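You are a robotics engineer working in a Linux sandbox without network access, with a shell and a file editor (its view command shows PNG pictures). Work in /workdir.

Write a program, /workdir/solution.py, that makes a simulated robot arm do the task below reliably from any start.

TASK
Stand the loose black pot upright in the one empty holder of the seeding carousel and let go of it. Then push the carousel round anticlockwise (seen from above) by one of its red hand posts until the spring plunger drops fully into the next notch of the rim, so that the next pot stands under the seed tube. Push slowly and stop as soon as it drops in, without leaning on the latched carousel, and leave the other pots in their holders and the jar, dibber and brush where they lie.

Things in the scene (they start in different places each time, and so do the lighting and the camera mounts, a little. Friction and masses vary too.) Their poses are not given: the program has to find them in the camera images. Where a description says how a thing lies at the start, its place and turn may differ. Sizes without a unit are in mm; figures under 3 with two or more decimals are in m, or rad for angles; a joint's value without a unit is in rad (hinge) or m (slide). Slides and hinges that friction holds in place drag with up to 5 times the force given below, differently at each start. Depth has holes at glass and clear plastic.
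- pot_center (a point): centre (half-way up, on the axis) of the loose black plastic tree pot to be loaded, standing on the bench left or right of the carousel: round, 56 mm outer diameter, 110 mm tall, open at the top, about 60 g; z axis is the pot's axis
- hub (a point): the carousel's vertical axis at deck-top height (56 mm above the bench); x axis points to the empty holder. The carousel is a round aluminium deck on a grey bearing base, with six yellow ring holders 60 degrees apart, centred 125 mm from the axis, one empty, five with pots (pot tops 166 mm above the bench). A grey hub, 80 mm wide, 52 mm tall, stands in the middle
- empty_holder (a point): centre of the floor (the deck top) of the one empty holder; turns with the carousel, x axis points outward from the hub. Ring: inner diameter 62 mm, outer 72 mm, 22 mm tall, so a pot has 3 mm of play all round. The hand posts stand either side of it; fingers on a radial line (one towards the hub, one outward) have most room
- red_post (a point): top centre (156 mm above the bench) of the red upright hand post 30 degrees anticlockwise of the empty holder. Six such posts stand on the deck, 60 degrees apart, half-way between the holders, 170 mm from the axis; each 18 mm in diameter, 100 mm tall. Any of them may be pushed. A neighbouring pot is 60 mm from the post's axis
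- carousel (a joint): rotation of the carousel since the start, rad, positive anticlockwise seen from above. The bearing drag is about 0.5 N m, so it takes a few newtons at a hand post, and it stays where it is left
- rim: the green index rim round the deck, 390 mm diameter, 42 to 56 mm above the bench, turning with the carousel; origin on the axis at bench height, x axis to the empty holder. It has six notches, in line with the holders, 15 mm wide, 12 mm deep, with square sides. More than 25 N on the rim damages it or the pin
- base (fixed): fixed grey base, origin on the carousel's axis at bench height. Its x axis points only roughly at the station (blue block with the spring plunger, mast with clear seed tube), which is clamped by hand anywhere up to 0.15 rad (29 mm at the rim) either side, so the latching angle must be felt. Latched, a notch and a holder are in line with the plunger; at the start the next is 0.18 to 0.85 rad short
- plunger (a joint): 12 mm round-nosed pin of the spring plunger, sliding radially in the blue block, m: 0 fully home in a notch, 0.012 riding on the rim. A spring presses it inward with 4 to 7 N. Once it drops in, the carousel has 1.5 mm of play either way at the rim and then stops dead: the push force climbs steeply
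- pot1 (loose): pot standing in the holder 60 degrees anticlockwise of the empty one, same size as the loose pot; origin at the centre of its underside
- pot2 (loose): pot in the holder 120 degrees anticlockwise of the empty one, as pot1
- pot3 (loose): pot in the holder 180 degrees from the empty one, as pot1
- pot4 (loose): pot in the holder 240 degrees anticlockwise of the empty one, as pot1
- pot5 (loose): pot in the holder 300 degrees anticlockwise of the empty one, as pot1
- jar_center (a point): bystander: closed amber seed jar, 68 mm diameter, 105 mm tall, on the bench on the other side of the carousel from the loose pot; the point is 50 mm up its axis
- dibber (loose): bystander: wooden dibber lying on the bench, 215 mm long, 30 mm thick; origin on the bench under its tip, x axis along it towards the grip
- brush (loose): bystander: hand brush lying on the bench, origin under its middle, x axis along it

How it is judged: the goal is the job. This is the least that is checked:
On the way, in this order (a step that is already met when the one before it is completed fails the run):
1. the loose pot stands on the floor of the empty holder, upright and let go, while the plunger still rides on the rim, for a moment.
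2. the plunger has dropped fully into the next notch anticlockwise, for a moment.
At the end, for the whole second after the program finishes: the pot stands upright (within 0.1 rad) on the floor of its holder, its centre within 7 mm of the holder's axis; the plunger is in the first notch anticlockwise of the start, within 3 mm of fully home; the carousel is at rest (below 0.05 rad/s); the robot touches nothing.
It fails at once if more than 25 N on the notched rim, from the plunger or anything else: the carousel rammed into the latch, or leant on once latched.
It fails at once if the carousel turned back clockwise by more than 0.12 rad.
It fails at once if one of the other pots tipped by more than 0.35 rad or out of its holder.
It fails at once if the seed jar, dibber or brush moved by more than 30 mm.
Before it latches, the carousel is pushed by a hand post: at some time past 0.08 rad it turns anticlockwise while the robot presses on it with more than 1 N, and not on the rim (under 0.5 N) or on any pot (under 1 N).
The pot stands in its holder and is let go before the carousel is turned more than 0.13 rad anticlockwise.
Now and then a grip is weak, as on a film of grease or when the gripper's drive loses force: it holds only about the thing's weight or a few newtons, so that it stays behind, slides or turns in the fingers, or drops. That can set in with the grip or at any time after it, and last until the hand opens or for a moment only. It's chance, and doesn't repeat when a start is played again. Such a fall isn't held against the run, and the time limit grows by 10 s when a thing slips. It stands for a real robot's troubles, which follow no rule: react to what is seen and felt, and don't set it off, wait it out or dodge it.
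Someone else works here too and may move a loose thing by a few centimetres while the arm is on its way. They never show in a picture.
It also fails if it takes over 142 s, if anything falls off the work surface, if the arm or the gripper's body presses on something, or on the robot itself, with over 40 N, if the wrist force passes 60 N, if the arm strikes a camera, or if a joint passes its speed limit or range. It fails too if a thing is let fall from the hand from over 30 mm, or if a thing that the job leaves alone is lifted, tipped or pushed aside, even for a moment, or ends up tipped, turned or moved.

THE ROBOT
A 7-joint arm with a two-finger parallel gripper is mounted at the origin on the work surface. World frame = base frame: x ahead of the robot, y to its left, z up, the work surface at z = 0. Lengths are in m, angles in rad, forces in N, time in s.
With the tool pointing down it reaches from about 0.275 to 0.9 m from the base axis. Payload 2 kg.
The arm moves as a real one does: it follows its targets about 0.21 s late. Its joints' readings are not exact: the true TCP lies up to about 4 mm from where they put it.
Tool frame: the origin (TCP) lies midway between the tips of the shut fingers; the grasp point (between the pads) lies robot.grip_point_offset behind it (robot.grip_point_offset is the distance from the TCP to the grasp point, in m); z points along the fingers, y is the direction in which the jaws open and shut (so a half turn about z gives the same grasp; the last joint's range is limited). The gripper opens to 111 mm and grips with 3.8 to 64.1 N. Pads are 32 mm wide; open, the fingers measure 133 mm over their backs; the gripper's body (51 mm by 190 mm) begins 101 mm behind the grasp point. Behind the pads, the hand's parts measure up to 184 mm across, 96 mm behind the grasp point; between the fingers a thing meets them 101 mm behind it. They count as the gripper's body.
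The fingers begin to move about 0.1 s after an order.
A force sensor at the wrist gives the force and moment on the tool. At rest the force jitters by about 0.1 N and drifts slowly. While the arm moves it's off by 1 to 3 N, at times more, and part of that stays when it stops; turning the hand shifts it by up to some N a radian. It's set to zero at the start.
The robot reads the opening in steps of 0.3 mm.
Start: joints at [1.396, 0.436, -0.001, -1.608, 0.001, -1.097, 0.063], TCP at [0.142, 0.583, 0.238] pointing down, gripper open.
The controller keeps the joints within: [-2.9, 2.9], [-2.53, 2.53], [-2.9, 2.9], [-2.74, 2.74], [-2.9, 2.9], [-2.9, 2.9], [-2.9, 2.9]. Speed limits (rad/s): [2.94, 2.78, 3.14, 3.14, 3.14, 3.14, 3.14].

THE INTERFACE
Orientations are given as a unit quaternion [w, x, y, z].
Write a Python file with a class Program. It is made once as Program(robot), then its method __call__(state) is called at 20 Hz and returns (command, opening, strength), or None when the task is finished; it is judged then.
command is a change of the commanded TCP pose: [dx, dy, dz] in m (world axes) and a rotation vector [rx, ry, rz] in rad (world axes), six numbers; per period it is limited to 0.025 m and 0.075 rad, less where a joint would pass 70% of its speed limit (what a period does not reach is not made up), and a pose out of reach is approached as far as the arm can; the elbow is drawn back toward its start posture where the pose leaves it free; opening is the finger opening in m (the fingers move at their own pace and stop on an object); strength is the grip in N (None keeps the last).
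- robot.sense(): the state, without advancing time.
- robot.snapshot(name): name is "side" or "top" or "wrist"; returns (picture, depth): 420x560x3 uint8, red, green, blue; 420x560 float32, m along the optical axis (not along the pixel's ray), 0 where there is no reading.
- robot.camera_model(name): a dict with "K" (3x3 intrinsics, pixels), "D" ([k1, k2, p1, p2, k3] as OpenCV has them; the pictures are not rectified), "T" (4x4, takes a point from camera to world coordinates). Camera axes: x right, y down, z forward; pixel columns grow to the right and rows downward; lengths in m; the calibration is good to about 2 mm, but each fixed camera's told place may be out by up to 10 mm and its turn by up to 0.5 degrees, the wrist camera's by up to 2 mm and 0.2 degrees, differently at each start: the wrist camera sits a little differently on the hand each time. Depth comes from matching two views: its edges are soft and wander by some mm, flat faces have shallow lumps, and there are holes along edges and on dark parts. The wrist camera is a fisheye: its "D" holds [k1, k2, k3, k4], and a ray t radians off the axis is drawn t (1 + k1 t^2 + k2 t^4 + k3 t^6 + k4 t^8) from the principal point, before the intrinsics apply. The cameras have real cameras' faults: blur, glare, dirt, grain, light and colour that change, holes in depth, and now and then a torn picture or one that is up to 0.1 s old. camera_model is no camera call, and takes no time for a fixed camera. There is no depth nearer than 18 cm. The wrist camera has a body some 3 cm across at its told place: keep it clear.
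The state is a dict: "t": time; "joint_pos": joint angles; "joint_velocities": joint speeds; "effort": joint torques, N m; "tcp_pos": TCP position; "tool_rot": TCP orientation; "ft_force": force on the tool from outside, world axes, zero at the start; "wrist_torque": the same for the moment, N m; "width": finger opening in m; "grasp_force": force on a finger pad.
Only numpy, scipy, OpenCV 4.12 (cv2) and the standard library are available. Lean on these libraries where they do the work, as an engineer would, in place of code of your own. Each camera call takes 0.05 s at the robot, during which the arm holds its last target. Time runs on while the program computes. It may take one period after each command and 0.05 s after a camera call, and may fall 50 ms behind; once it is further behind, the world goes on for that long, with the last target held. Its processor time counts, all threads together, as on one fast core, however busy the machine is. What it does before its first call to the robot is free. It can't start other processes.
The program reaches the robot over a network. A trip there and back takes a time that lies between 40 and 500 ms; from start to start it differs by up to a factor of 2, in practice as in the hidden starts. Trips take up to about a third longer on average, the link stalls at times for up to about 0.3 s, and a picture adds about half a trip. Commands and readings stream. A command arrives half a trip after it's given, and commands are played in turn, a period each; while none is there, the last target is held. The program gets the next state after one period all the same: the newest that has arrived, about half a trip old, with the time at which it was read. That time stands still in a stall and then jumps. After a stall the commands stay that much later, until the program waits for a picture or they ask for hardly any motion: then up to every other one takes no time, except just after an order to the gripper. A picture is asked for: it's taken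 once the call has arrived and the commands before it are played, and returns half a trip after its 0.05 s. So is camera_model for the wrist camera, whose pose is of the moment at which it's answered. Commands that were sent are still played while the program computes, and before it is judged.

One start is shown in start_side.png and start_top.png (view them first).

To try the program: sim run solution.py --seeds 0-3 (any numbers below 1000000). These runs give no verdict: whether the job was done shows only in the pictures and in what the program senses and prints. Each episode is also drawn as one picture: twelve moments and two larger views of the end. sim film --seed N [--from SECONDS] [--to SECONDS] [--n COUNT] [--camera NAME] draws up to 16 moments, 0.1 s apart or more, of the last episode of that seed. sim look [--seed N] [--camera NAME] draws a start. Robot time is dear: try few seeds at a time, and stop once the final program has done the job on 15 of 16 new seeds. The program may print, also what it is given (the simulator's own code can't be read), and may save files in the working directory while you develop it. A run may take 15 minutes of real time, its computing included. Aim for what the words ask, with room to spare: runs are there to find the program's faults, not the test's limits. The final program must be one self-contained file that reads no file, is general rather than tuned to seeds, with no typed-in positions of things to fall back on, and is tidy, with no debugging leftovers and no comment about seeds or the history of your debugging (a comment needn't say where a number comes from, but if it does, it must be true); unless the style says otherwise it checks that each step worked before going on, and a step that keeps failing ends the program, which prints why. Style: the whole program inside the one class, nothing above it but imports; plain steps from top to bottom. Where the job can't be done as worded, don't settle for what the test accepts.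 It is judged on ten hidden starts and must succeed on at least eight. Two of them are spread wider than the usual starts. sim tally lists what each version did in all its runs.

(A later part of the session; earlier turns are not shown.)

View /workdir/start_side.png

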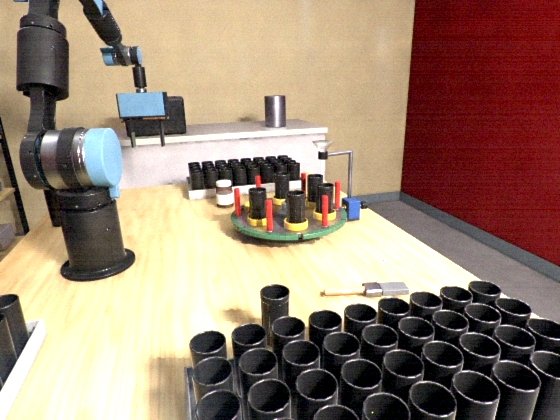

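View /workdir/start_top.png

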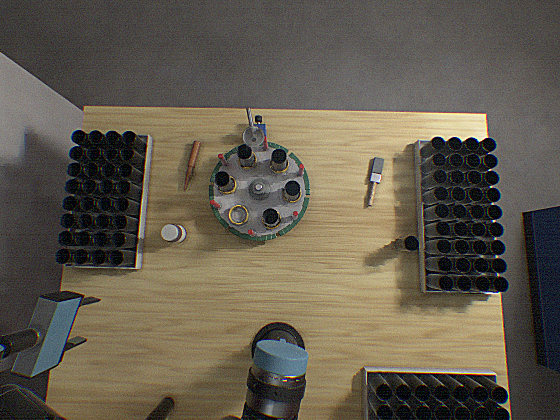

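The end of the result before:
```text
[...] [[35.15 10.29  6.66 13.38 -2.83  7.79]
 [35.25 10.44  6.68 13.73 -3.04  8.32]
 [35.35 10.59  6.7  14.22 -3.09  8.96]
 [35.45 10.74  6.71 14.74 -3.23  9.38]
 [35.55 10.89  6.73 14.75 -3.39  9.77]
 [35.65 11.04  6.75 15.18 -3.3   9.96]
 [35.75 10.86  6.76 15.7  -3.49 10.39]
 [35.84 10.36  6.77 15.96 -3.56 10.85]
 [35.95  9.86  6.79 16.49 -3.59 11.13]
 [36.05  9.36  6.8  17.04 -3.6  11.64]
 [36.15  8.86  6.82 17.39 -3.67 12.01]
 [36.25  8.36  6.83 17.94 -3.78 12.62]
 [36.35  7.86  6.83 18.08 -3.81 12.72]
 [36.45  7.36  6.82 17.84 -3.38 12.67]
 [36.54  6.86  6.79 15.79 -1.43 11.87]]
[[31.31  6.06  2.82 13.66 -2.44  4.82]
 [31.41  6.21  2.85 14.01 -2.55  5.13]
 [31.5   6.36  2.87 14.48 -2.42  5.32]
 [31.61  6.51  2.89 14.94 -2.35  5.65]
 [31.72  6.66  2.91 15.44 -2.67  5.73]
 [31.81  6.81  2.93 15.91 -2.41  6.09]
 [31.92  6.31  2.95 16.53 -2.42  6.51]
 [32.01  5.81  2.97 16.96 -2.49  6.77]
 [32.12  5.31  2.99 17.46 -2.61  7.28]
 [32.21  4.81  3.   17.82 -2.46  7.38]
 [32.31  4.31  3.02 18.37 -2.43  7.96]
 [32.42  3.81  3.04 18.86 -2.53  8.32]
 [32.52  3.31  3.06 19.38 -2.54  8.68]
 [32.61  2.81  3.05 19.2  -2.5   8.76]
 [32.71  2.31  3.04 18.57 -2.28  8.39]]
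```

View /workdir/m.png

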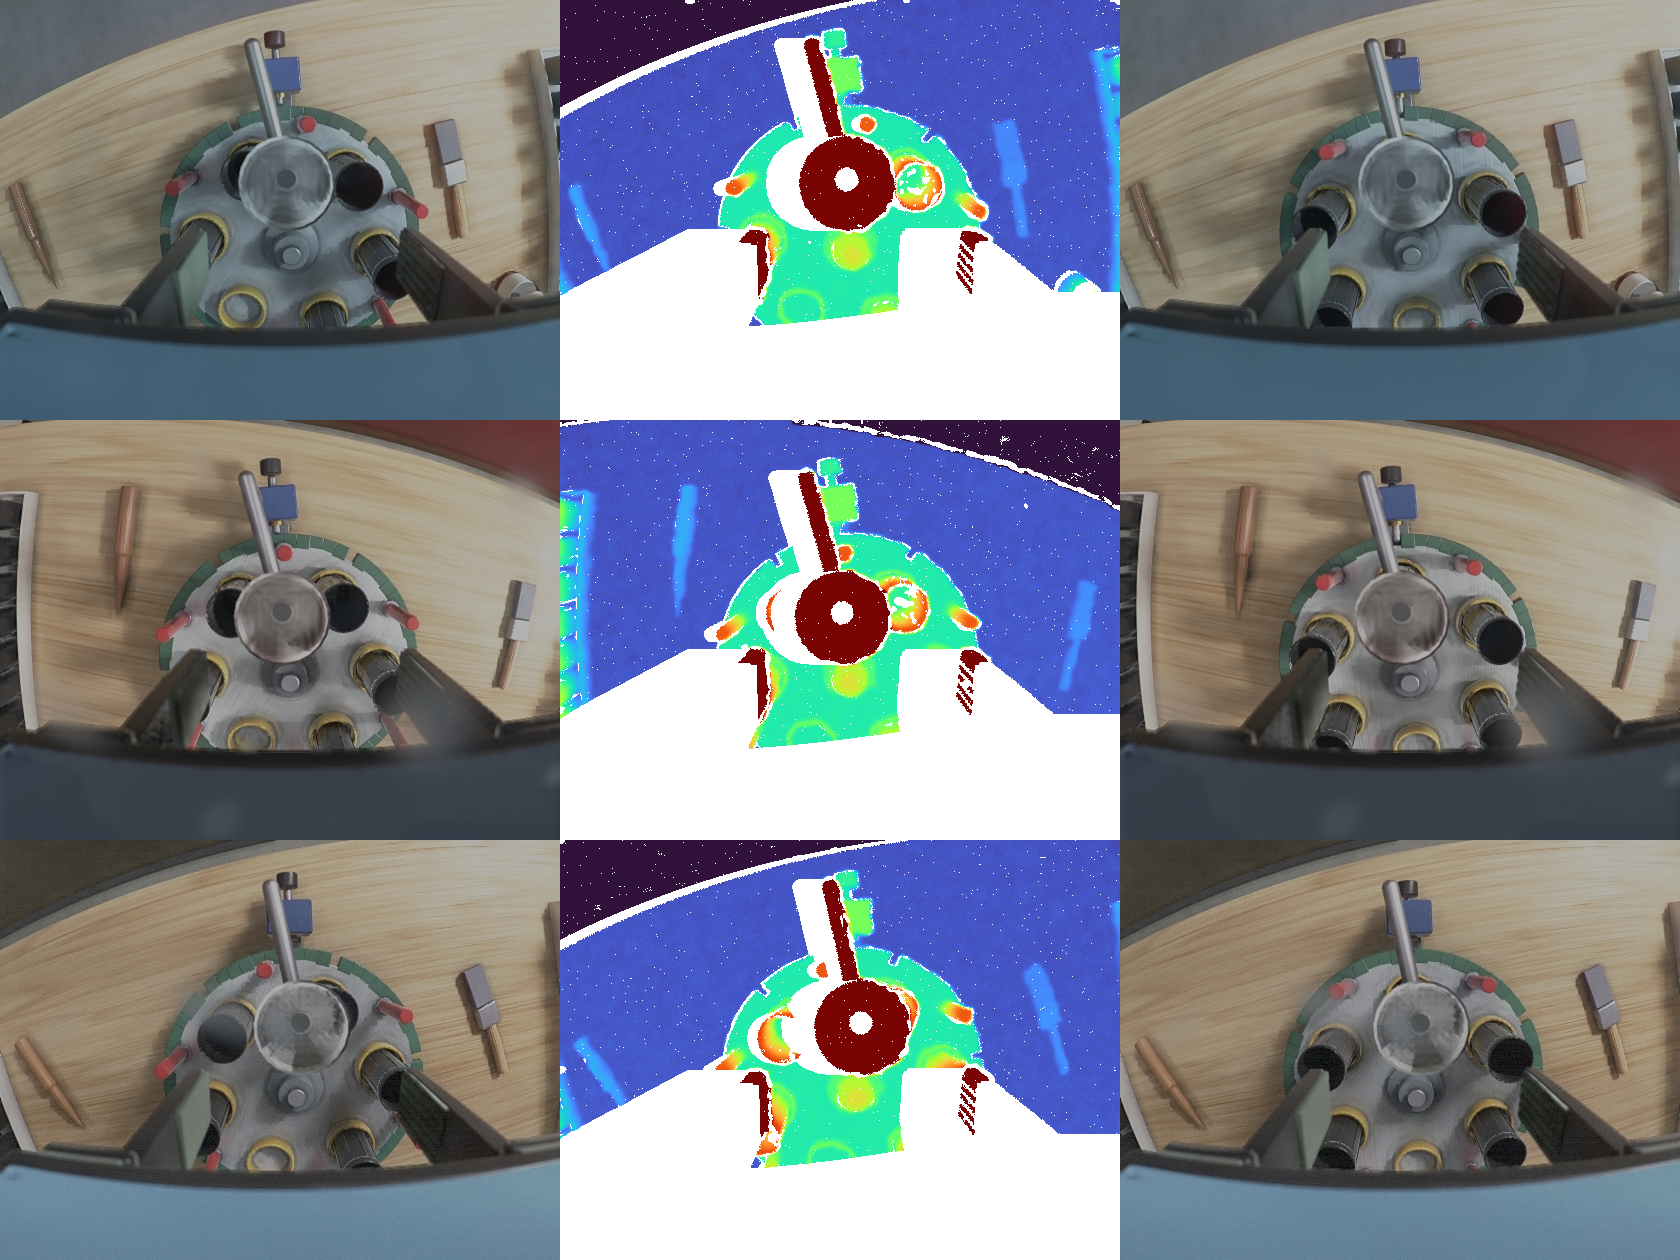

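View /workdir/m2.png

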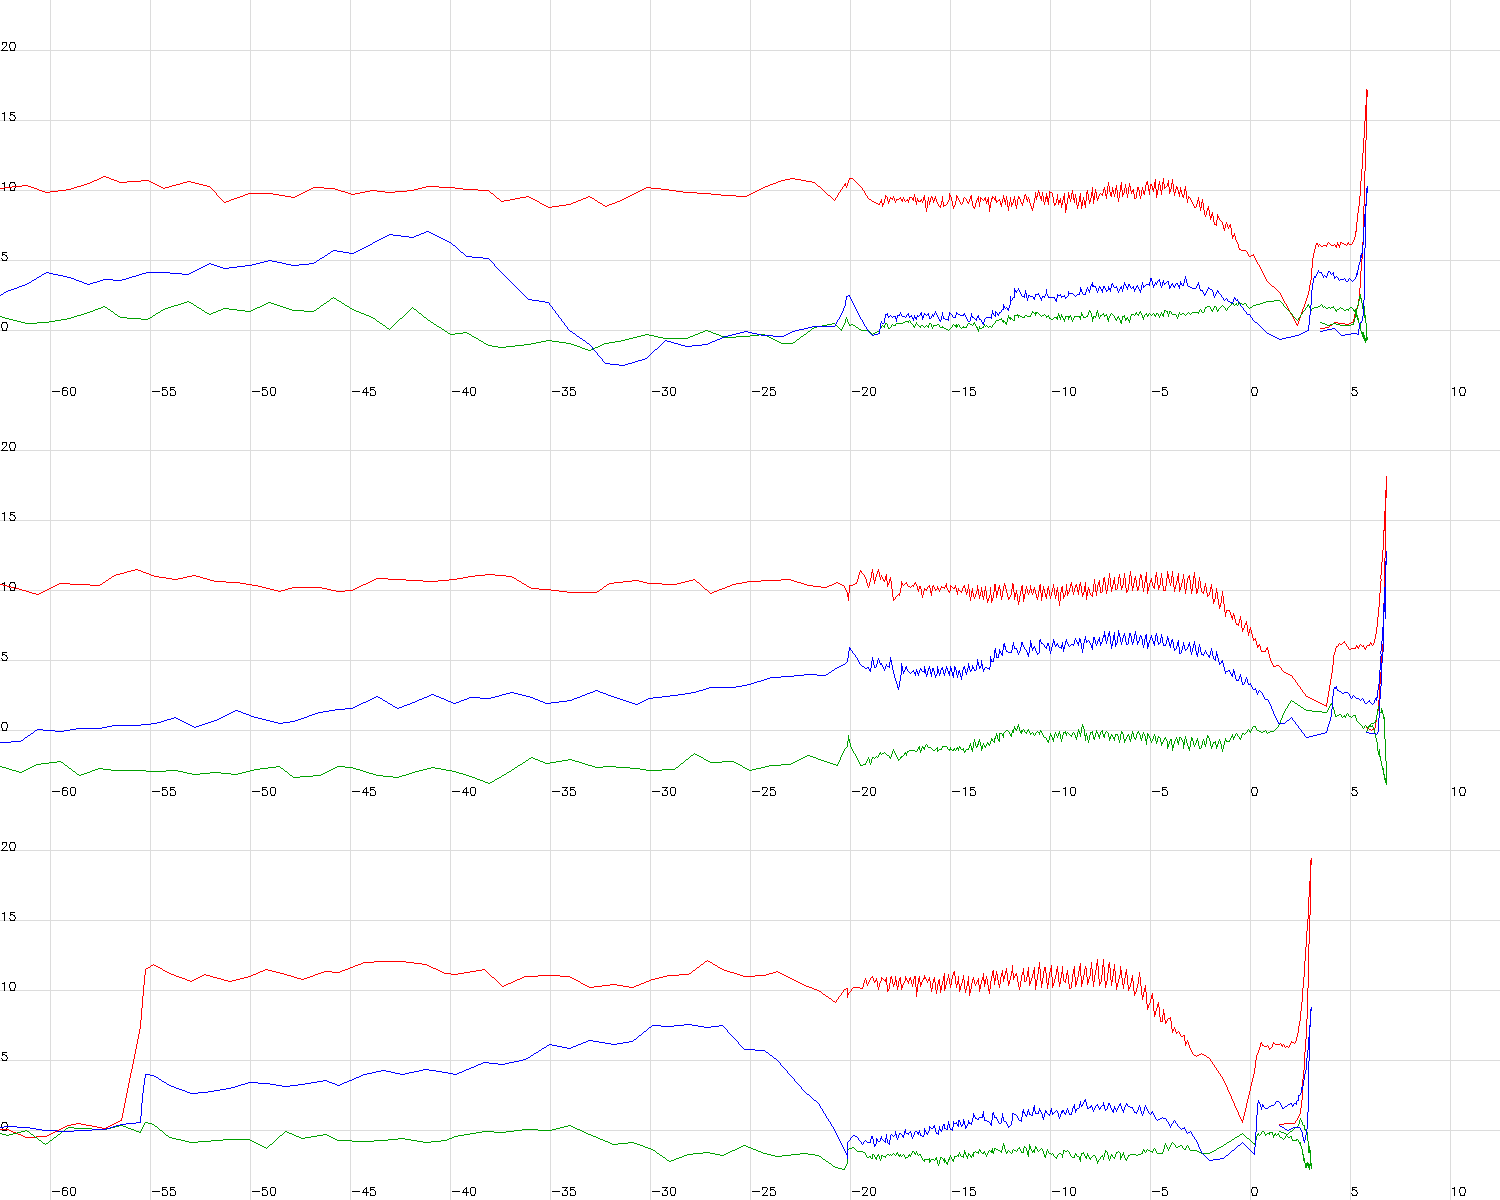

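```bash
cd /workdir; cat > solution.py <<'E'
import cv2
import numpy as np
from scipy import ndimage
from scipy.optimize import least_squares
from scipy.spatial import cKDTree
from scipy.spatial.transform import Rotation


class Program:
    """Loads the loose pot into the seeding carousel and indexes the carousel by one notch.

    Steps that take time are generators that yield one arm command per period.
    A hand pose is [x, y, z, yaw, pitch]: yaw is the heading of the tool's x axis (the
    camera's side) and pitch leans the hand towards that heading.
    A pot is a pair: the centre of its underside and the unit axis towards its mouth.
    """

    PERIOD = 0.05
    SECTOR = np.pi / 3
    POT_HEIGHT = 0.110
    POT_WALL = 0.0265       # radius to the middle of the wall
    GRIP_HEIGHT = 0.070     # grasp point above the pot's underside
    DECK_Z = 0.056
    RIM_RADIUS = 0.195
    HOLDER_CIRCLE = 0.125
    RING_WALL = 0.0335      # radius to the middle of a holder's ring
    RING_HEIGHT = 0.022
    POST_CIRCLE = 0.170
    POST_RADIUS = 0.009
    POST_TOP = 0.156
    FINGER_THICKNESS = 0.011
    OPEN = 0.111
    MIN_REACH = 0.30

    def __init__(self, robot):
        self.robot = robot
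        self.opening, self.strength = self.OPEN, 20.0
        self.carrying = False
        self.steps = self.job()

    def __call__(self, state):
        self.state = state
        try:
            return next(self.steps), self.opening, self.strength
        except StopIteration:
            print("Done: the pot is in its holder and the carousel is latched.")
        except RuntimeError as reason:
            print(f"Stopped: {reason}.")
        return None

    # ------------------------------------------------------------------ the job

    def job(self):
        self.prepare()
        pot_xy = self.survey()
        yield from self.measure_holder()
        yield from self.load_pot(pot_xy)
        yield from self.index_carousel()

    def prepare(self):
        """Note where the hand is and how the wrist camera sits on it."""
        tool = self.tool_frame()
        self.pose = np.r_[tool[:3, 3], self.heading(tool[:3, 0]), 0.0]
        self.rotation = Rotation.from_matrix(tool[:3, :3])
        model = self.robot.camera_model("wrist")
        self.hand_eye = np.linalg.inv(tool) @ model["T"]
        self.wrist_rays = self.pixel_rays(model, cv2.fisheye.undistortPoints)

    def survey(self):
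        """Find everything roughly with the top camera; return the loose pot's place."""
        model = self.robot.camera_model("top")
        rays = self.pixel_rays(model, cv2.undistortPoints)
        for _ in range(5):
            picture, depth = self.robot.snapshot("top")
            points, _ = self.cloud(picture, depth, rays, model["T"])
            points, colours = self.cloud(picture, depth, rays, self.levelled(model["T"], points))
            if not self.spot_carousel(points, colours):
                continue
            pot_xy = self.spot_pot(points, colours)
            if pot_xy is not None:
                self.map_obstacles(points[self.distance(points, pot_xy) > 0.055])
                return pot_xy
        raise RuntimeError("the top camera does not show the carousel and the loose pot")

    def measure_holder(self):
        """Measure the empty holder from above, with the hand turned as it will be for loading."""
        holder = self.on_carousel(self.HOLDER_CIRCLE, self.phase)
        bearing = self.heading(holder)
        self.load_yaw = bearing + self.wrap(self.phase - np.pi / 2 - bearing - 0.3, np.pi) + 0.3
        yield from self.travel([*holder, 0.21, self.load_yaw, 0])
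        for _ in range(4):
            points, colours = yield from self.look()
            self.holder = self.fit_ring(points, holder)
            if self.holder is not None:
                self.map_obstacles(self.obstacles + np.r_[self.holder[:2] - holder, 0])
                self.hub += self.holder[:2] - holder
                self.fit_carousel(points, colours)
                return
        raise RuntimeError("the wrist camera does not show the empty holder")

    def load_pot(self, pot_xy):
        """Bring the pot to the holder, starting afresh from wherever it is after a mishap."""
        pot = yield from self.find_pot(pot_xy)
        for _ in range(5):
            if (yield from self.pick(pot)) and (yield from self.carry()):
                yield from self.insert()
            if self.carrying:
                yield from self.set_down()
            pot = yield from self.find_pot(self.pot_xy)
            if self.seated(pot):
                return
            print("The pot is not in its holder yet: taking it again.")
        raise RuntimeError("the pot could not be stood in its holder")

    def index_carousel(self):
        """Push to the next notch and see that the plunger's knob has gone in."""
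        to_go, knob_out = yield from self.measure_station()
        to_go %= self.SECTOR
        self.drag = []
        for _ in range(3):
            yield from self.push_post(to_go)
            to_go, knob = yield from self.measure_station()
            if abs(to_go) < 0.04 and knob_out - knob > 0.008:
                return
            print("The plunger is not home yet: pushing again.")
            to_go = (to_go + 0.1) % self.SECTOR - 0.1
        raise RuntimeError("the plunger did not drop into the notch")

    # ------------------------------------------------------------------ handling the pot

    def find_pot(self, near):
        """Look at the pot from close above, searching from higher up if it is not there."""
        for _ in range(4):
            near = self.within_reach(near)
            height = max(self.height_near(near, 0.09) + 0.04, 0.145)
            if self.distance(near, self.hub) < self.RIM_RADIUS:
                height = max(height, 0.21)
            upright = np.r_[near, height - 0.145], np.array([0.0, 0.0, 1.0])
            yield from self.travel([*near, height, self.plan_grasp(upright)[0][3], 0])
            pot = self.see_pot((yield from self.look())[0], near)
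            if pot is not None and self.distance(self.middle(pot), near) < 0.04:
                return pot if pot[1][2] > 0.5 else (yield from self.find_mouth(pot))
            if pot is None:
                pot = yield from self.search(near)
            near = self.middle(pot)[:2]
        raise RuntimeError("the pot could not be measured from close by")

    def search(self, near):
        """Look round from high up until the pot shows."""
        for turn in (0.0, 1.5, -1.5):
            yield from self.travel([*near, 0.36, self.heading(near) + turn, 0])
            pot = self.see_pot((yield from self.look())[0], near)
            if pot is not None:
                return pot
        raise RuntimeError("the pot is nowhere to be seen")

    def find_mouth(self, pot):
        """Look at one end of a fallen pot to tell its mouth from its base."""
        middle, axis = self.middle(pot), pot[1]
        axis = axis if axis[:2] @ middle[:2] > 0 else -axis
        xy = middle[:2] + 0.09 * axis[:2]
        height = max(self.height_near(xy, 0.11) + 0.04, middle[2] + 0.08)
        yield from self.travel([*xy, height, self.heading(axis), 0.4])
        points, _ = yield from self.look()
        along, across = self.about_axis(points, middle, axis)
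        if np.sum((across < 0.018) & (abs(along - self.POT_HEIGHT / 2) < 0.008)) > 100:
            axis = -axis
        return middle - axis * self.POT_HEIGHT / 2, axis

    def plan_grasp(self, pot):
        """Return the roomiest hand pose for gripping the pot, and the room it leaves."""
        base, axis = pot
        point = base + self.GRIP_HEIGHT * axis
        point[2] = max(point[2], 0.032)
        bearing, lean = self.heading(point), np.arccos(np.clip(axis[2], -1, 1))
        if lean < 0.12:
            options = [(self.load_yaw + turn, 0.0, 0.004 * abs(turn))
                       for turn in np.arange(-18, 19) * np.pi / 18]
        else:
            best = min(lean, 0.8)
            options = [(bearing + self.wrap(self.heading(side * axis) - bearing),
                        side * best * share, 0.02 * (1 - share))
                       for side in (1, -1) for share in (1.0, 0.75, 0.5)]
        return self.roomiest([(self.hand_at(point, yaw, pitch), cost + 0.001 * abs(yaw - bearing))
                              for yaw, pitch, cost in options if abs(yaw - bearing) < 2.2])

    def pick(self, pot):
        """Grip the pot and lift it a little; true if it came along and hangs straight."""
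        self.pot_xy = self.middle(pot)[:2]
        grasp, room = self.plan_grasp(pot)
        if room < 0.004:
            raise RuntimeError("there is no room for the fingers round the pot")
        approach = self.backed_off(grasp, 0.075)
        if self.distance(approach, self.pose) < 0.05 and self.pose[4] == 0:
            yield from self.move(approach)
        else:
            yield from self.travel(approach)
        yield from self.settle()
        if not (yield from self.move(grasp, speed=0.06, max_force=7.0)):
            yield from self.move(approach)
            return False
        self.opening = 0.0
        for _ in range(60):
            yield from self.wait(self.PERIOD)
            if self.state["width"] < 0.06:
                break
        yield from self.wait(0.4)
        self.carrying = True
        self.held = self.moved(np.linalg.inv(self.tool_frame()), pot)
        yield from self.move(self.pose + [0, 0, 0.022, 0, 0], speed=0.06)
        return (yield from self.check_grip())

    def check_grip(self):
        """Measure the pot in the hand; true if it hangs straight and has not slid."""
        for _ in range(2):
            if self.dropped():
                return False
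            held = self.see_held_pot((yield from self.look())[0])
            if held is not None:
                slid = abs(held[0][2] - self.held[0][2])
                self.held = held
                return slid < 0.008 and abs(self.upright_pitch()) < 0.25
        return False

    def carry(self):
        """Take the pot round the rim and in between two posts; true if it is still held well."""
        hover = self.holder + [0, 0, self.RING_HEIGHT + 0.018]
        if self.distance(self.pose, self.hub) > self.RIM_RADIUS:
            route = self.route_to_gate()
            yaws = np.linspace(self.pose[3], self.load_yaw, len(route))
            yield from self.follow([self.hand_for_pot(p, yaw) for p, yaw in zip(route, yaws)], speed=0.2)
            gate = np.r_[route[-1, :2], max(route[-1, 2], hover[2])]
            yield from self.move(self.hand_for_pot(gate, self.load_yaw), speed=0.2)
            if not (yield from self.check_grip()):
                return False
        else:
            base = self.held_pot()[0]
            gate = np.r_[base[:2], max(base[2], hover[2])]
            yield from self.move(self.hand_for_pot(gate, self.pose[3]), speed=0.1)
        return (yield from self.follow([self.hand_for_pot(np.r_[hover[:2], gate[2]], self.load_yaw),
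                                        self.hand_for_pot(hover, self.load_yaw)], speed=0.18))

    def route_to_gate(self):
        """Places of the pot's underside, just clear of all things, to outside the empty holder."""
        start, radius = self.held_pot()[0][:2], self.RIM_RADIUS + 0.07
        first, last = (self.station + (angle - self.station) % (2 * np.pi)
                       for angle in (self.heading(start - self.hub), self.phase))
        straight = np.arccos(min(radius / self.distance(start, self.hub), 1.0))
        first += np.clip(last - first, -straight, straight)
        arc = self.on_carousel(radius, np.linspace(first, last, int(abs(last - first) * radius / 0.01) + 2))
        line = np.linspace(start, arc[0], int(self.distance(start, arc[0]) / 0.01) + 2)
        route = self.within_reach(np.vstack([line, arc]))
        needed = np.array([self.height_near(xy, 0.055) for xy in route]) + 0.02
        apart = self.distance(route[:, None], route)
        return np.c_[route, (needed - 1.5 * apart).max(axis=1)]

    def insert(self):
        """Lower the pot into the ring and let go, shifting a little if it lands on the ring's edge."""
        shifts = 0.0025 * np.array([(0, 0), (0, 0), (1, 0), (-1, 0), (0, 1), (0, -1)])
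        for shift in shifts:
            yield from self.check_grip()
            if self.dropped() or abs(self.upright_pitch()) > 0.4:
                return
            seat = self.hand_for_pot(self.holder + np.r_[shift, 0], self.load_yaw)
            mouth = seat + [0, 0, self.RING_HEIGHT, 0, 0]
            yield from self.move(mouth + [0, 0, 0.006, 0, 0], speed=0.04)
            if (yield from self.move(mouth - [0, 0, 0.005, 0, 0], speed=0.015, max_force=4.0)):
                yield from self.touch_down(seat)
                return
            yield from self.move(mouth + [0, 0, 0.018, 0, 0], speed=0.05)

    def set_down(self):
        """Stand a badly held pot on a free patch of bench, so that it can be gripped afresh."""
        if not self.dropped():
            seat = self.plan_set_down()
            lift = 0.0
            if self.distance(seat, self.pose) > 0.015 or abs(seat[3:] - self.pose[3:]).max() > 0.2:
                way = np.linspace(self.pose[:2], seat[:2], 12)
                lift = max(self.height_near(xy, 0.075) for xy in way) + 0.03
            height = max(seat[2] + lift, self.pose[2])
            yield from self.follow([np.r_[self.pose[:2], height, self.pose[3:]],
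                                    np.r_[seat[:2], height, seat[3:]]], speed=0.15)
            yield from self.touch_down(seat)
        else:
            yield from self.release()

    def plan_set_down(self):
        """The nearest hand pose with room round it in which the held pot stands on the bench."""
        here, pitch = self.held_pot()[0][:2], self.upright_pitch()
        options = []
        for xy in here + 0.04 * np.mgrid[-6:7, -6:7].reshape(2, -1).T:
            if not self.MIN_REACH - 0.01 < np.linalg.norm(xy) < 0.72 or self.height_near(xy, 0.055) > 0:
                continue
            bearing = self.heading(xy)
            # A hand leaning towards the robot would straighten the wrist into its singularity.
            yaws = [yaw for yaw in [self.pose[3], *(bearing + np.linspace(-2, 2, 9))]
                    if pitch * np.cos(yaw - bearing) > -0.3 and abs(yaw - bearing) < 2.3]
            options += [(self.hand_for_pot(np.r_[xy, 0], yaw),
                         0.1 * self.distance(xy, here) + 0.005 * abs(yaw - self.pose[3])) for yaw in yaws]
        if not options:
            raise RuntimeError("there is no free place to stand the pot")
        return self.roomiest(options)[0]

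    def touch_down(self, seat):
        """Lower the pot until its support is felt, then let go."""
        if (yield from self.move(seat + [0, 0, 0.003, 0, 0], speed=0.05, max_force=6.0)):
            yield from self.move(seat - [0, 0, 0.006, 0, 0], speed=0.004, max_force=1.5)
        yield from self.release()

    def release(self):
        """Open the fingers and draw them back off the pot."""
        self.pot_xy = self.middle(self.held_pot())[:2]
        self.carrying = False
        self.opening = 0.09
        for _ in range(60):
            yield from self.wait(self.PERIOD)
            if self.state["width"] > 0.08:
                break
        else:
            raise RuntimeError("the fingers do not open")
        yield from self.move(self.backed_off(self.pose, 0.085), speed=0.15)
        self.opening = self.OPEN

    def dropped(self):
        return self.carrying and self.state["width"] < 0.045

    def seated(self, pot):
        return (self.distance(self.middle(pot), self.holder) < 0.006
                and abs(pot[0][2] - self.holder[2]) < 0.008 and pot[1][2] > np.cos(0.07))

    def held_pot(self):
        return self.moved(self.tool_frame(), self.held)

    def upright_pitch(self):
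        """The hand's pitch at which the held pot is upright."""
        axis = self.held[1]
        return -np.arctan2(axis[0], -axis[2])

    def hand_for_pot(self, base, yaw):
        """The hand pose in which the held pot stands upright with its underside at base."""
        pitch = self.upright_pitch()
        pitch = pitch if abs(pitch) > 0.02 else 0.0
        return np.r_[base - self.orientation(yaw, pitch).apply(self.held[0]), yaw, pitch]

    # ------------------------------------------------------------------ turning the carousel

    def measure_station(self):
        """Return the turn that lines the nearest notch up with the plunger, and how far out its knob is."""
        self.opening = self.OPEN
        for aside in (0.3, 0.45, 0.15, 0.6):
            yield from self.travel([*self.on_carousel(0.1, self.station - aside), 0.36, self.station, 0])
            points, colours = yield from self.look()
            funnel = self.fit_funnel(points)
            if funnel is None or not self.fit_carousel(points, colours):
                continue
            self.station = self.heading(funnel - self.hub)
            knob = self.see_knob(points, funnel)
            if knob is not None:
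                return self.wrap(self.station - self.phase, self.SECTOR), knob
        raise RuntimeError("the wrist camera does not show the plunger station")

    def push_post(self, to_go):
        """Push the post farthest from the station with the shut fingers until the plunger drops."""
        posts = self.phase + self.SECTOR * (np.arange(6) + 0.5)
        start = posts[np.argmin(np.cos(posts + to_go / 2 - self.station) + np.cos(posts + to_go / 2))]
        start %= 2 * np.pi
        notch = start + to_go
        angle = start - 0.08
        self.opening, self.strength = 0.0, 40.0
        yield from self.travel(self.push_pose(angle) + [0, 0, 0.05, 0, 0])
        yield from self.settle()
        if (yield from self.move(self.push_pose(angle), speed=0.05, max_force=7.0)):
            angle = yield from self.feel_for_notch(angle, notch)
            self.phase += max(angle - 0.03 - start, 0.0)
            yield from self.move(self.push_pose(angle - 0.07), speed=0.04)
        yield from self.move(self.pose + [0, 0, 0.06, 0, 0], speed=0.15)

    def feel_for_notch(self, angle, notch):
        """Push along the posts' circle, creeping near the notch; return the angle reached.

        The force sags as the pin's nose slides over the notch's edge and comes back once the
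        pin is in, while the carousel still has its play.
        """
        zero = self.state["ft_force"]
        forces, lowest, touching = [], None, 0
        while angle < notch + 0.1:
            speed = 0.002 if lowest is not None else np.interp(notch - angle, [0.06, 0.1], [0.002, 0.018])
            angle += speed * self.PERIOD / self.POST_CIRCLE
            yield self.command(self.push_pose(angle))
            forces.append((zero - self.state["ft_force"])[:2] @ self.unit(angle + np.pi / 2))
            force = np.mean(forces[-3:])
            touching += speed * self.PERIOD * (force > 2.0)
            if touching > 0.006 and lowest is None:
                self.drag.append(force)
            if force > 26.0:
                break
            if len(self.drag) < 10:
                continue
            drag = np.median(self.drag[-100:])
            if lowest is not None or (force < drag - max(2.0, 0.4 * drag) and notch - angle < 0.1):
                lowest = force if lowest is None else min(lowest, force)
                if force > lowest + 2.0:
                    break
            if force > drag + 5.0:
                break
        return angle

    def push_pose(self, angle):
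        """The pose in which a finger's back touches a post that stands at this angle."""
        behind = (self.POST_RADIUS + self.FINGER_THICKNESS) * self.unit(angle - np.pi / 2)
        return np.r_[self.on_carousel(self.POST_CIRCLE, angle) + behind, self.POST_TOP - 0.026, angle - np.pi, 0]

    # ------------------------------------------------------------------ top camera

    def levelled(self, camera, points):
        """Correct a fixed camera's pose so that the bench comes out level at z = 0."""
        bench = points[abs(points[:, 2]) < 0.04][::10]
        terms = np.c_[bench[:, :2] - camera[:2, 3], np.ones(len(bench))]
        a, b, c = least_squares(lambda x: terms @ x - bench[:, 2], np.zeros(3), loss="cauchy", f_scale=0.005).x
        camera = camera.copy()
        camera[:3, :3] = Rotation.from_rotvec([-b, a, 0]).as_matrix() @ camera[:3, :3]
        camera[2, 3] -= c
        return camera

    def spot_carousel(self, points, colours):
        """Find the hub by the green rim, the holders by the posts and the station by its funnel."""
        z = points[:, 2]
        rim = points[(self.redness(colours) < -0.04) & (z > 0.02) & (z < 0.075)]
        deck = points[abs(z - self.DECK_Z) < 0.012]
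        bench = points[z < 0.02]
        self.hub, _ = self.best_cell(3 * self.count_around(rim, 0.178, 0.198)
                                     + self.count_around(deck, 0, self.RIM_RADIUS)
                                     - self.count_around(bench, 0, self.RIM_RADIUS))
        radius, angle = self.distance(points, self.hub), self.heading(points[:, :2] - self.hub)
        posts = (self.redness(colours) > 0.12) & (abs(radius - self.POST_CIRCLE) < 0.02) & (z > 0.085) & (z < 0.18)
        funnel = (abs(radius - self.HOLDER_CIRCLE) < 0.045) & (z > 0.25) & (z < 0.32)
        if posts.sum() < 15 or funnel.sum() < 30:
            return False
        self.station = self.heading(points[funnel, :2].mean(axis=0) - self.hub)
        holders = np.angle(np.exp(6j * angle[posts]).sum()) / 6 + self.SECTOR * (np.arange(6) + 0.5)
        inside = self.distance(points[radius < 0.17, None], self.on_carousel(self.HOLDER_CIRCLE, holders)) < 0.035
        emptiness = np.where(z[radius < 0.17] < 0.09, 1, -1) @ inside
        self.phase = holders[np.argmax(emptiness)]
        return True

    def spot_pot(self, points, colours):
        """The place of the one dark, pot-sized thing that stands by itself, or None."""
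        z, light = points[:, 2], colours.sum(axis=1)
        tall = (z > 0.045) & (z < 0.25)
        bench_light = np.median(light[abs(z) < 0.01])
        loose = (self.distance(points, self.hub) > 0.21) & (self.distance(points, np.zeros(2)) > 0.2)
        score = (np.minimum(self.count_around(points[tall & loose & (light < 0.55 * bench_light)], 0, 0.036), 120)
                 - self.count_around(points[tall & (light > 0.8 * bench_light)], 0, 0.036)
                 - self.count_around(points[tall], 0.046, 0.08))
        xy, best = self.best_cell(score)
        return xy if best > 20 else None

    @staticmethod
    def count_around(points, inner, outer):
        """For each 4 mm cell ahead of the robot, the number of points between two radii of it."""
        counts = np.histogram2d(points[:, 0], points[:, 1], (250, 450), [(0, 1), (-0.9, 0.9)])[0]
        n = int(outer / 0.004) + 1
        radius = 0.004 * np.hypot(*np.mgrid[-n:n + 1, -n:n + 1])
        kernel = ((radius >= inner) & (radius <= outer)).astype(float)
        return cv2.filter2D(counts, -1, kernel, borderType=cv2.BORDER_CONSTANT)

    @staticmethod
    def best_cell(score):
        """Place and value of the peak of a score on the grid of count_around."""
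        score = ndimage.gaussian_filter(score, 1.5)
        cell = np.array(np.unravel_index(score.argmax(), score.shape))
        return 0.004 * (cell + 0.5) - [0, 0.9], score.max()

    def map_obstacles(self, points):
        """Keep what stands on the bench, apart from the arm, as solid down to the bench."""
        points = points[(points[:, 2] > 0.018) & (points[:, 2] < 0.32)]
        self.obstacles = points[(points[:, 2] < 0.19) | (self.distance(points, self.hub) < 0.33)]
        self.ground_plan = cKDTree(self.obstacles[:, :2])
        self.solids = cKDTree(np.vstack([self.obstacles * [1, 1, k] for k in (1, 0.75, 0.5, 0.25)]))

    def height_near(self, xy, radius):
        """Height of the obstacles within a radius, ignoring a few stray points."""
        heights = np.sort(self.obstacles[self.ground_plan.query_ball_point(xy, radius), 2])
        return heights[-4] if len(heights) >= 4 else 0.0

    def roomiest(self, options):
        """Of (pose, cost) pairs, the pose with the best room for the open hand, and that room."""
        parts = [((-0.02, 0, 0.02), (-0.065, -0.056, 0.056, 0.065), np.linspace(-0.1, 0, 6)),   # fingers
                 ((-0.026, 0.026), np.linspace(-0.095, 0.095, 9), (-0.18, -0.145, -0.11)),      # body
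                 ((0.06, 0.095), (-0.035, 0.005), (-0.22, -0.18)),                              # camera
                 ((-0.045, 0.045), (-0.045, 0, 0.045), (-0.35, -0.3, -0.25))]                   # wrist
        hand = np.vstack([np.stack(np.meshgrid(*part), -1).reshape(-1, 3) for part in parts])
        best = None
        for pose, cost in sorted(options, key=lambda option: option[1]):
            if best is not None and 0.03 - cost < best[0]:
                break
            placed = pose[:3] + self.orientation(*pose[3:]).apply(hand)
            room = min(self.solids.query(placed, distance_upper_bound=0.03)[0].min(), 0.03)
            if best is None or room - cost > best[0]:
                best = room - cost, pose, room
        return best[1:]

    # ------------------------------------------------------------------ wrist camera

    def look(self):
        """Come to rest and return the points that the wrist camera sees, with their colours."""
        yield from self.settle()
        picture, depth = self.robot.snapshot("wrist")
        self.state = self.robot.sense()
        tool = self.tool_frame()
        self.pose = np.r_[tool[:3, 3], self.pose[3:]]
        self.rotation = Rotation.from_matrix(tool[:3, :3])
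        return self.cloud(picture, depth, self.wrist_rays, tool @ self.hand_eye)

    def fit_ring(self, points, near):
        """Centre of the empty holder's floor, or None."""
        points = points[self.distance(points, near) < 0.06]
        floor = points[abs(points[:, 2] - self.DECK_Z) < 0.01, 2]
        ring = points[abs(points[:, 2] - self.DECK_Z - self.RING_HEIGHT) < 0.009]
        if len(floor) < 500 or len(ring) < 300:
            return None
        fit = least_squares(lambda xy: self.distance(ring, xy) - self.RING_WALL, ring[:, :2].mean(axis=0),
                            loss="soft_l1", f_scale=0.001)
        return np.r_[fit.x, np.median(floor)] if np.mean(abs(fit.fun) < 0.004) > 0.85 else None

    def fit_carousel(self, points, colours):
        """Refine the hub's place and the carousel's turn from the red posts; true if they show."""
        posts = points[(self.redness(colours) > 0.13) & (points[:, 2] > 0.1) & (points[:, 2] < 0.165)
                       & (abs(self.distance(points, self.hub) - self.POST_CIRCLE - 0.005) < 0.022)]
        if len(posts) < 100:
            return False
        on_top = posts[:, 2] > self.POST_TOP - 0.006
        seen = np.angle(np.exp(6j * self.heading(posts[:, :2] - self.hub)).sum()) / 6 + self.SECTOR / 2

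        def gaps(x):
            centres = x[:2] + self.POST_CIRCLE * self.unit(x[2] + self.SECTOR * (np.arange(6) + 0.5))
            return self.distance(posts[:, None], centres) - self.POST_RADIUS

        def misfit(x):
            gap = gaps(x).min(axis=1)
            return np.where(on_top, np.maximum(gap, 0), gap)

        guess = np.r_[self.hub, self.phase + self.wrap(seen - self.phase, self.SECTOR)]
        x = least_squares(misfit, guess, loss="soft_l1", f_scale=0.001).x
        if np.sum((gaps(x) < 0.002).sum(axis=0) > 40) < 2 or self.distance(x, self.hub) > 0.015:
            return False
        self.hub, self.phase = x[:2], x[2]
        return True

    def fit_funnel(self, points):
        """Centre of the funnel on the seed tube, which is in line with the plunger, or None."""
        near = self.on_carousel(self.HOLDER_CIRCLE, self.station)
        lip = points[(self.distance(points, near) < 0.06) & (points[:, 2] > 0.25) & (points[:, 2] < 0.32)]
        if len(lip) < 1000:
            return None
        lip = lip[lip[:, 2] > np.percentile(lip[:, 2], 98) - 0.012]
        return least_squares(lambda x: self.distance(lip, x) - x[2], [*lip[:, :2].mean(axis=0), 0.03],
                             loss="soft_l1", f_scale=0.001).x[:2]

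    def see_knob(self, points, funnel):
        """How far the end of the plunger's knob lies outside the funnel's axis, or None."""
        along, across = self.about_axis(points, np.r_[funnel, 0.049], np.r_[self.unit(self.station), 0])
        knob = (along > 0.12) & (along < 0.22) & (across < 0.018) & (points[:, 2] > 0.05)
        return np.percentile(along[knob], 90) if knob.sum() > 40 else None

    def see_pot(self, points, near):
        """The free pot nearest to a place, standing, leaning or lying, or None."""
        points = points[(points[:, 2] > 0.036) & (points[:, 2] < min(0.195, self.pose[2] - 0.012))]
        points = points[~self.part_of_carousel(points) & (self.distance(points, near) < 0.45)]
        cells = tuple(((points[:, :2] - near + 0.46) / 0.004).astype(int).T)
        counts = np.zeros((230, 230))
        np.add.at(counts, cells, 1)
        labels = ndimage.label(ndimage.binary_dilation(counts >= 3, iterations=2))[0][cells]
        lumps = [points[labels == k] for k in np.flatnonzero(np.bincount(labels) > 200) if k > 0]
        for lump in sorted(lumps, key=lambda lump: self.distance(lump.mean(axis=0), near)):
            if np.ptp(lump[:, :2], axis=0).max() > 0.18:
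                continue
            centre = lump.mean(axis=0)
            longest = np.linalg.eigh(np.cov(lump.T))[1][:, 2]
            tube = self.fit_tube(lump, [((lump.min(axis=0) + lump.max(axis=0)) / 2, np.array([0.0, 0.0, 1.0])),
                                        (centre, np.array([0.0, 0.0, 1.0])), (centre - [0, 0, 0.02], longest)])
            if tube is None:
                continue
            ends, axis = tube if tube[1][2] > 0 else (tube[0][::-1], -tube[1])
            if axis[2] > 0.5:
                pot = ends[1] - self.POT_HEIGHT * axis, axis
            else:
                pot = ends.mean(axis=0) - self.POT_HEIGHT / 2 * axis, axis
            xy = self.middle(pot)[:2]
            if self.distance(xy, self.hub) < 0.23 or self.height_near(xy, 0.02) < 0.05:
                return pot
        return None

    def see_held_pot(self, points):
        """The pot between the fingers, in the tool frame, or None."""
        points = points[(points[:, 2] > 0.008) & (self.distance(points, self.pose) < 0.13)]
        tool = self.tool_frame()
        points = (points[~self.part_of_carousel(points)] - tool[:3, 3]) @ tool[:3, :3]
        points = points[(abs(points[:, 1]) < 0.025) & (np.linalg.norm(points, axis=1) < 0.115)]
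        pads = np.array([0, 0, -self.robot.grip_point_offset])
        tube = self.fit_tube(points, [(pads, Rotation.from_rotvec([0, turn, 0]).apply(self.held[1]))
                                      for turn in (0, -0.6, 0.6)])
        if tube is None:
            return None
        (base, _), axis = tube
        along, across = self.about_axis(points, base, axis)
        floor = along[(across < 0.021) & (abs(along) < 0.015)]
        if len(floor) > 40:
            base = base + (np.median(floor) - 0.004) * axis
        return base, axis

    def fit_tube(self, points, guesses):
        """Fit the pot's wall from (point, axis) guesses: (ends of the part seen, axis), or None."""
        if len(points) < 200:
            return None
        points = points[::len(points) // 800 + 1]
        best, best_share = None, 0.55
        for origin, direction in guesses:
            sideways = np.linalg.svd(direction[None])[2][1:]

            def line(x):
                axis = direction + x[2:] @ sideways
                return origin + x[:2] @ sideways, axis / np.linalg.norm(axis)

            def misfit(x):
                return self.about_axis(points, *line(x))[1] - self.POT_WALL

            x = np.zeros(4)
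            for scale in (0.005, 0.0015):
                x = least_squares(misfit, x, loss="cauchy", f_scale=scale,
                                  x_scale=[0.01, 0.01, 0.2, 0.2], max_nfev=25).x
            wall = abs(misfit(x)) < 0.0025
            point, axis = line(x)
            if wall.mean() > best_share:
                span = np.percentile((points[wall] - point) @ axis, [1, 99])
                if 0.04 < span[1] - span[0] < 0.13:
                    best, best_share = (point + np.outer(span, axis), axis), wall.mean()
        return best

    def part_of_carousel(self, points):
        """Which points belong to the deck, its rings, hub and posts or the five other pots."""
        radius, z = self.distance(points, self.hub), points[:, 2]
        pots = self.on_carousel(self.HOLDER_CIRCLE, self.phase + self.SECTOR * np.arange(1, 6))
        posts = self.on_carousel(self.POST_CIRCLE, self.phase + self.SECTOR * (np.arange(6) + 0.5))
        return ((radius < self.RIM_RADIUS + 0.008) & (z < self.DECK_Z + 0.008)
                | (radius < 0.168) & (z < self.DECK_Z + self.RING_HEIGHT + 0.005)
                | (radius < 0.046)
                | (self.distance(points[:, None], pots).min(axis=1) < 0.04)
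                | (self.distance(points[:, None], posts).min(axis=1) < 0.016))

    @staticmethod
    def pixel_rays(model, undistort):
        pixels = np.stack(np.meshgrid(np.arange(560.0), np.arange(420.0)), -1).reshape(-1, 1, 2)
        return np.dstack([undistort(pixels, model["K"], model["D"]).reshape(420, 560, 2), np.ones((420, 560))])

    @staticmethod
    def cloud(picture, depth, rays, camera):
        valid = depth > 0
        return (rays[valid] * depth[valid, None]) @ camera[:3, :3].T + camera[:3, 3], picture[valid].astype(float)

    @staticmethod
    def redness(colours):
        """Positive for red, negative for green, near zero for grey, yellow and black."""
        return (colours[:, 0] - colours[:, 1]) / (colours.sum(axis=1) + 60)

    # ------------------------------------------------------------------ moving the arm

    def travel(self, goal):
        """Go to a pose with the empty hand, over whatever is in the way."""
        start, goal = self.pose, np.array(goal, float)
        way = self.within_reach(np.linspace(start[:2], goal[:2], 15))
        safe = max(0.14, max(self.height_near(xy, 0.09) for xy in way) + 0.035)
        across = np.linspace(np.r_[max(start[2], safe), start[3:]], np.r_[max(goal[2], safe), goal[3:]], 15)
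        yield from self.move(np.r_[start[:2], across[0]])
        yield from self.follow(np.c_[way, across])
        yield from self.move(goal)

    def move(self, goal, speed=0.35, max_force=None):
        return (yield from self.follow([goal], speed, max_force))

    def follow(self, poses, speed=0.35, max_force=None):
        """Run smoothly through poses; false if the pot is lost or the hand meets more than max_force."""
        poses = np.vstack([self.pose, poses])
        legs = np.diff(poses, axis=0)
        times = np.maximum(np.linalg.norm(legs[:, :3], axis=1) / speed, np.hypot(legs[:, 3] / 1.2, legs[:, 4] / 0.7))
        times = np.r_[0, np.cumsum(times)]
        if times[-1] < 1e-6:
            return True
        zero = self.state["ft_force"]

        def interrupted():
            return self.dropped() or (max_force is not None and abs(self.state["ft_force"][2] - zero[2]) > max_force)

        count = int(times[-1] * np.pi / 2 / self.PERIOD) + 6
        for time in times[-1] * (1 - np.cos(np.linspace(0, np.pi, count)[1:])) / 2:
            if interrupted():
                return False
            yield self.command(np.array([np.interp(time, times, column) for column in poses.T]))
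        if max_force is not None:
            yield from self.settle()
        return not interrupted()

    def settle(self):
        """Hold until the arm is seen to have stopped, at its target unless that takes too long."""
        began, track = self.state["t"], []
        for _ in range(60):
            yield np.zeros(6)
            now, place = self.state["t"], self.state["tcp_pos"]
            track.append((now, place))
            earlier = [p for t, p in track if t < now - 0.09]
            still = bool(earlier) and np.linalg.norm(place - earlier[-1]) < 0.0003
            if still and (np.linalg.norm(place - self.pose[:3]) < 0.0015 or now - began > 1.3):
                return

    def wait(self, seconds):
        for _ in range(round(seconds / self.PERIOD)):
            yield np.zeros(6)

    def command(self, pose):
        """The change that takes the commanded pose to this one."""
        rotation = self.orientation(*pose[3:])
        change = np.r_[pose[:3] - self.pose[:3], (rotation * self.rotation.inv()).as_rotvec()]
        self.pose, self.rotation = pose, rotation
        return change

    # ------------------------------------------------------------------ geometry

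    def tool_frame(self):
        frame = np.eye(4)
        frame[:3, :3] = Rotation.from_quat(np.roll(self.state["tool_rot"], -1)).as_matrix()
        frame[:3, 3] = self.state["tcp_pos"]
        return frame

    def hand_at(self, grasp_point, yaw, pitch):
        return self.backed_off(np.r_[grasp_point, yaw, pitch], -self.robot.grip_point_offset)

    def backed_off(self, pose, length):
        return np.r_[pose[:3] - self.orientation(*pose[3:]).apply([0, 0, length]), pose[3:]]

    def within_reach(self, xy):
        return xy * np.maximum(self.MIN_REACH / np.linalg.norm(xy, axis=-1, keepdims=True), 1)

    def on_carousel(self, radius, angle):
        return self.hub + radius * self.unit(angle)

    def middle(self, pot):
        return pot[0] + self.POT_HEIGHT / 2 * pot[1]

    @staticmethod
    def orientation(yaw, pitch):
        return Rotation.from_euler("xyz", [np.pi, pitch, yaw])

    @staticmethod
    def moved(frame, pot):
        return frame[:3, :3] @ pot[0] + frame[:3, 3], frame[:3, :3] @ pot[1]

    @staticmethod
    def about_axis(points, origin, axis):
        """Distances of points along a line and from it."""
        along = (points - origin) @ axis
        return along, np.linalg.norm(points - origin - np.outer(along, axis), axis=1)

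    @staticmethod
    def distance(a, b):
        """Distance as seen from above."""
        return np.hypot(a[..., 0] - b[..., 0], a[..., 1] - b[..., 1])

    @staticmethod
    def heading(vector):
        return np.arctan2(vector[..., 1], vector[..., 0])

    @staticmethod
    def unit(angle):
        return np.stack([np.cos(angle), np.sin(angle)], -1)

    @staticmethod
    def wrap(angle, period=2 * np.pi):
        return (angle + period / 2) % period - period / 2
E
cat > devtail.py <<'E'

import pickle, inspect
Real=Program
class Program(Real):
    def __init__(s, robot):
        np.set_printoptions(precision=4,suppress=True,linewidth=220,legacy='1.25')
        s.D={'snaps':[],'log':[]}
        class R:
            grip_point_offset=robot.grip_point_offset
            def sense(_): return robot.sense()
            def camera_model(_,n): s.D[n]=robot.camera_model(n); return s.D[n]
            def snapshot(_,n):
                r=robot.snapshot(n); s.D['snaps'].append((n,r,robot.sense(),{k:np.copy(getattr(s,k)) for k in('hub','phase','station','pose','held','holder') if getattr(s,k,None) is not None})); return r
        super().__init__(R())
    def __call__(s,st):
        try: r=super().__call__(st)
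        except Exception:
            import traceback; print(traceback.format_exc()); r=None
        s.D['log'].append(np.r_[st['t'],s.pose,st['tcp_pos'],st['ft_force'],st['width'],st['grasp_force'],st['joint_pos'],getattr(s,'tag',0)])
        if r is None:
            L=np.array(s.D['log']); print('qmax',abs(L[:,14:21]).max(0).round(2),'min|q6|',abs(L[:,19]).min().round(2))
            f='/workdir/data/r_%d.pkl'%(abs(s.D['top']['T'][0,3])*1e6); print(f); pickle.dump(s.D,open(f,'wb'))
        return r
def wrapm(n):
    f=getattr(Real,n)
    def out(s,r,i):
        L=np.array(s.D['log'][i:]); x=''
        if len(L)>1: x='| dF %.1f w %.4f g %.1f'%(np.linalg.norm(L[:,9:12]-L[0,9:12],axis=1).max(),L[-1,12],L[-1,13])
        if n=='check_grip': x+=' held %s %s'%s.held
        if n in('measure_holder','measure_station','survey'): x+=' hub %s ph %.3f stn %.3f'%(s.hub,s.phase,s.station)
        if n=='measure_holder': x+=' holder %s'%s.holder
        print('%.1f %s %s %s'%(s.state['t'],n,np.array(r) if r is not None else '',x) if n!='find_pot' else '%.1f find_pot %s %s %s off %.4f'%(s.state['t'],*r,x,s.distance(s.middle(r),s.holder)))
    if inspect.isgeneratorfunction(f):
        def g(s,*a,**k):
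            i=len(s.D['log'])
            if n=='feel_for_notch': s.tag=1
            r=yield from f(s,*a,**k)
            if n=='feel_for_notch': s.tag=2
            if n=='push_post': s.tag=0
            out(s,r,i); return r
    else:
        def g(s,*a,**k):
            r=f(s,*a,**k); out(s,r,len(s.D['log'])); return r
    setattr(Program,n,g)
for n in 'survey measure_holder find_pot search pick check_grip carry insert set_down measure_station feel_for_notch push_post'.split(): wrapm(n)
E
cat > off.py <<'E'
import pickle,glob,numpy as np,cv2,time
from solution import Program
np.set_printoptions(precision=4,suppress=True,linewidth=200,legacy='1.25')
for f in sorted(glob.glob('data/p[12]*')):
    D=pickle.load(open(f,'rb'))
    class R:
        grip_point_offset=.0115
        def camera_model(_,n): return D['top']
        def snapshot(_,n): return D['top']['rgb'],D['top']['depth']
    s=Program(R());t=time.time();pot=s.survey();print(f,s.hub,s.phase,s.station,pot,'|',D['res'],time.time()-t)
    def C(n):
        v=D[n];s.state=v['st'];s.pose=np.r_[v['st']['tcp_pos'],0,0];return s.cloud(v['rgb'],v['depth'],s.pixel_rays(v,cv2.fisheye.undistortPoints),v['T'])
    if 'hold' in D:
        p,c=C('hold');h=s.on_carousel(.125,s.phase);r=s.fit_ring(p,h);s.hub+=r[:2]-h;print(r,s.fit_carousel(p,c),s.hub,s.phase)
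        for n in('over','hold','pot1','pot2'):p=C(n)[0];t=time.time();print(n,s.see_pot(p,pot),time.time()-t)
        s.held=(np.array([0,0,.06]),np.array([0,0,-1.]))
        for n in('lift','pre'):p=C(n)[0];t=time.time();print(n,s.see_held_pot(p),time.time()-t)
    else:
        for n in('stn','stn2'):
            p,c=C(n);fu=s.fit_funnel(p);ok=s.fit_carousel(p,c);s.station=s.heading(fu-s.hub);print(n,ok,s.hub,s.wrap(s.station-s.phase,s.SECTOR),s.see_knob(p,fu))
E
python3 off.py
```

```text
data/p1_344290.pkl [ 0.622 -0.046] 2.20250767220748 -0.5193035577077056 [0.526 0.286] | (array([ 0.622, -0.046]), 2.199114857512855, -0.5837229751686897, array([0.522, 0.286])) 0.3051338195800781
[0.5465 0.0541 0.0548] True [ 0.62   -0.0475] 2.2041610726253222
over (array([ 0.5192,  0.2846, -0.0014]), array([ 0.0057, -0.0269,  0.9996])) 0.053528547286987305
hold (array([ 0.5197,  0.2818, -0.0016]), array([-0.0023, -0.0073,  1.    ])) 0.06316637992858887
pot1 (array([0.5223, 0.2832, 0.0002]), array([-0.014 , -0.0059,  0.9999])) 0.02527141571044922
pot2 (array([ 0.5223,  0.283 , -0.0015]), array([-0.0145, -0.0132,  0.9998])) 0.02840280532836914
lift (array([-0.0033,  0.0006,  0.0547]), array([-0.0092, -0.004 , -0.9999])) 0.030120134353637695
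pre (array([-0.004 ,  0.0006,  0.0557]), array([ 0.0012, -0.0081, -1.    ])) 0.03328824043273926
data/p1_354444.pkl [0.582 0.098] 2.314084978435515 -0.3437892307063803 [0.414 0.446] | (array([0.582, 0.098]), 2.303834612632515, -0.3990710864542954, array([0.414, 0.438])) 0.20561981201171875
[0.4936 0.1881 0.0563] True [0.5764 0.0955] 2.3086554387644442
over (array([ 0.4115,  0.4357, -0.0013]), array([0.0068, 0.0167, 0.9998])) 0.04967808723449707
hold (array([ 0.4112,  0.4367, -0.0004]), array([ 0.0119, -0.0044,  0.9999])) 0.05253863334655762
pot1 (array([0.4132, 0.4405, 0.0007]), array([-0.0037, -0.0186,  0.9998])) 0.027546167373657227
pot2 (array([ 0.4138,  0.4384, -0.0003]), array([-0.0098,  0.0003,  1.    ])) 0.029560089111328125
lift (array([0.0011, 0.0018, 0.0586]), array([-0.0096, -0.0144, -0.9999])) 0.031275033950805664
pre (array([0.0008, 0.0011, 0.0542]), array([-0.0013, -0.0095, -1.    ])) 0.03555703163146973
data/p1_369914.pkl [ 0.578 -0.134] 2.7017040409335737 -0.01971674794719293 [0.562 0.29 ] | (array([ 0.578, -0.134]), 2.7227136331111543, 0.059199399695504674, array([0.558, 0.282])) 0.22576236724853516
[ 0.4562 -0.083   0.0568] True [ 0.5708 -0.1349] 2.7188029575554857
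over (array([ 0.5513,  0.2829, -0.0008]), array([ 0.0071, -0.0167,  0.9998])) 0.037586212158203125
hold None 0.023352861404418945
pot1 (array([0.5423, 0.3015, 0.0014]), array([-0.0096, -0.0142,  0.9999])) 0.032622575759887695
pot2 (array([0.5404, 0.3006, 0.0005]), array([ 0.0007, -0.0125,  0.9999])) 0.021396875381469727
lift (array([ 0.0197, -0.0026,  0.0576]), array([ 0.0015,  0.035 , -0.9994])) 0.054099082946777344
pre (array([ 0.0198, -0.0027,  0.0573]), array([ 0.0038,  0.0358, -0.9994])) 0.0536043643951416
data/p2_338204.pkl [ 0.602 -0.046] 2.275025698269263 -0.1575383768863918 [0.37  0.282] | (array([ 0.602, -0.046]), 2.2689280275926285, -0.25596596024189766, array([0.37 , 0.274])) 0.199462890625
stn True [ 0.6031 -0.0459] -0.35396825441102087 0.17066002251455703
stn2 True [ 0.6034 -0.046 ] -0.0023223295386137766 0.15861165940587474
data/p2_376355.pkl [0.598 0.058] 2.842603539034929 0.230319053325704 [0.362 0.362] | (array([0.598, 0.058]), 2.827433388230814, 0.1556553693509091, array([0.37 , 0.358])) 0.24529457092285156
stn True [0.5898 0.0595] -0.4847171548700727 0.16899516465761602
stn2 True [0.5898 0.0588] -0.004894446841040012 0.1593614995178374
data/p2_379842.pkl [ 0.606 -0.006] 2.637490520073569 -0.1422000408986283 [ 0.338 -0.394] | (array([ 0.606, -0.006]), 2.6354471705114375, -0.21842555027613592, array([ 0.342, -0.386])) 0.35732388496398926
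stn True [ 0.6044 -0.0128] 0.3347483242325572 0.17144658517101596
stn2 True [ 0.6022 -0.0146] 0.018404249309219467 0.159737461880298
```

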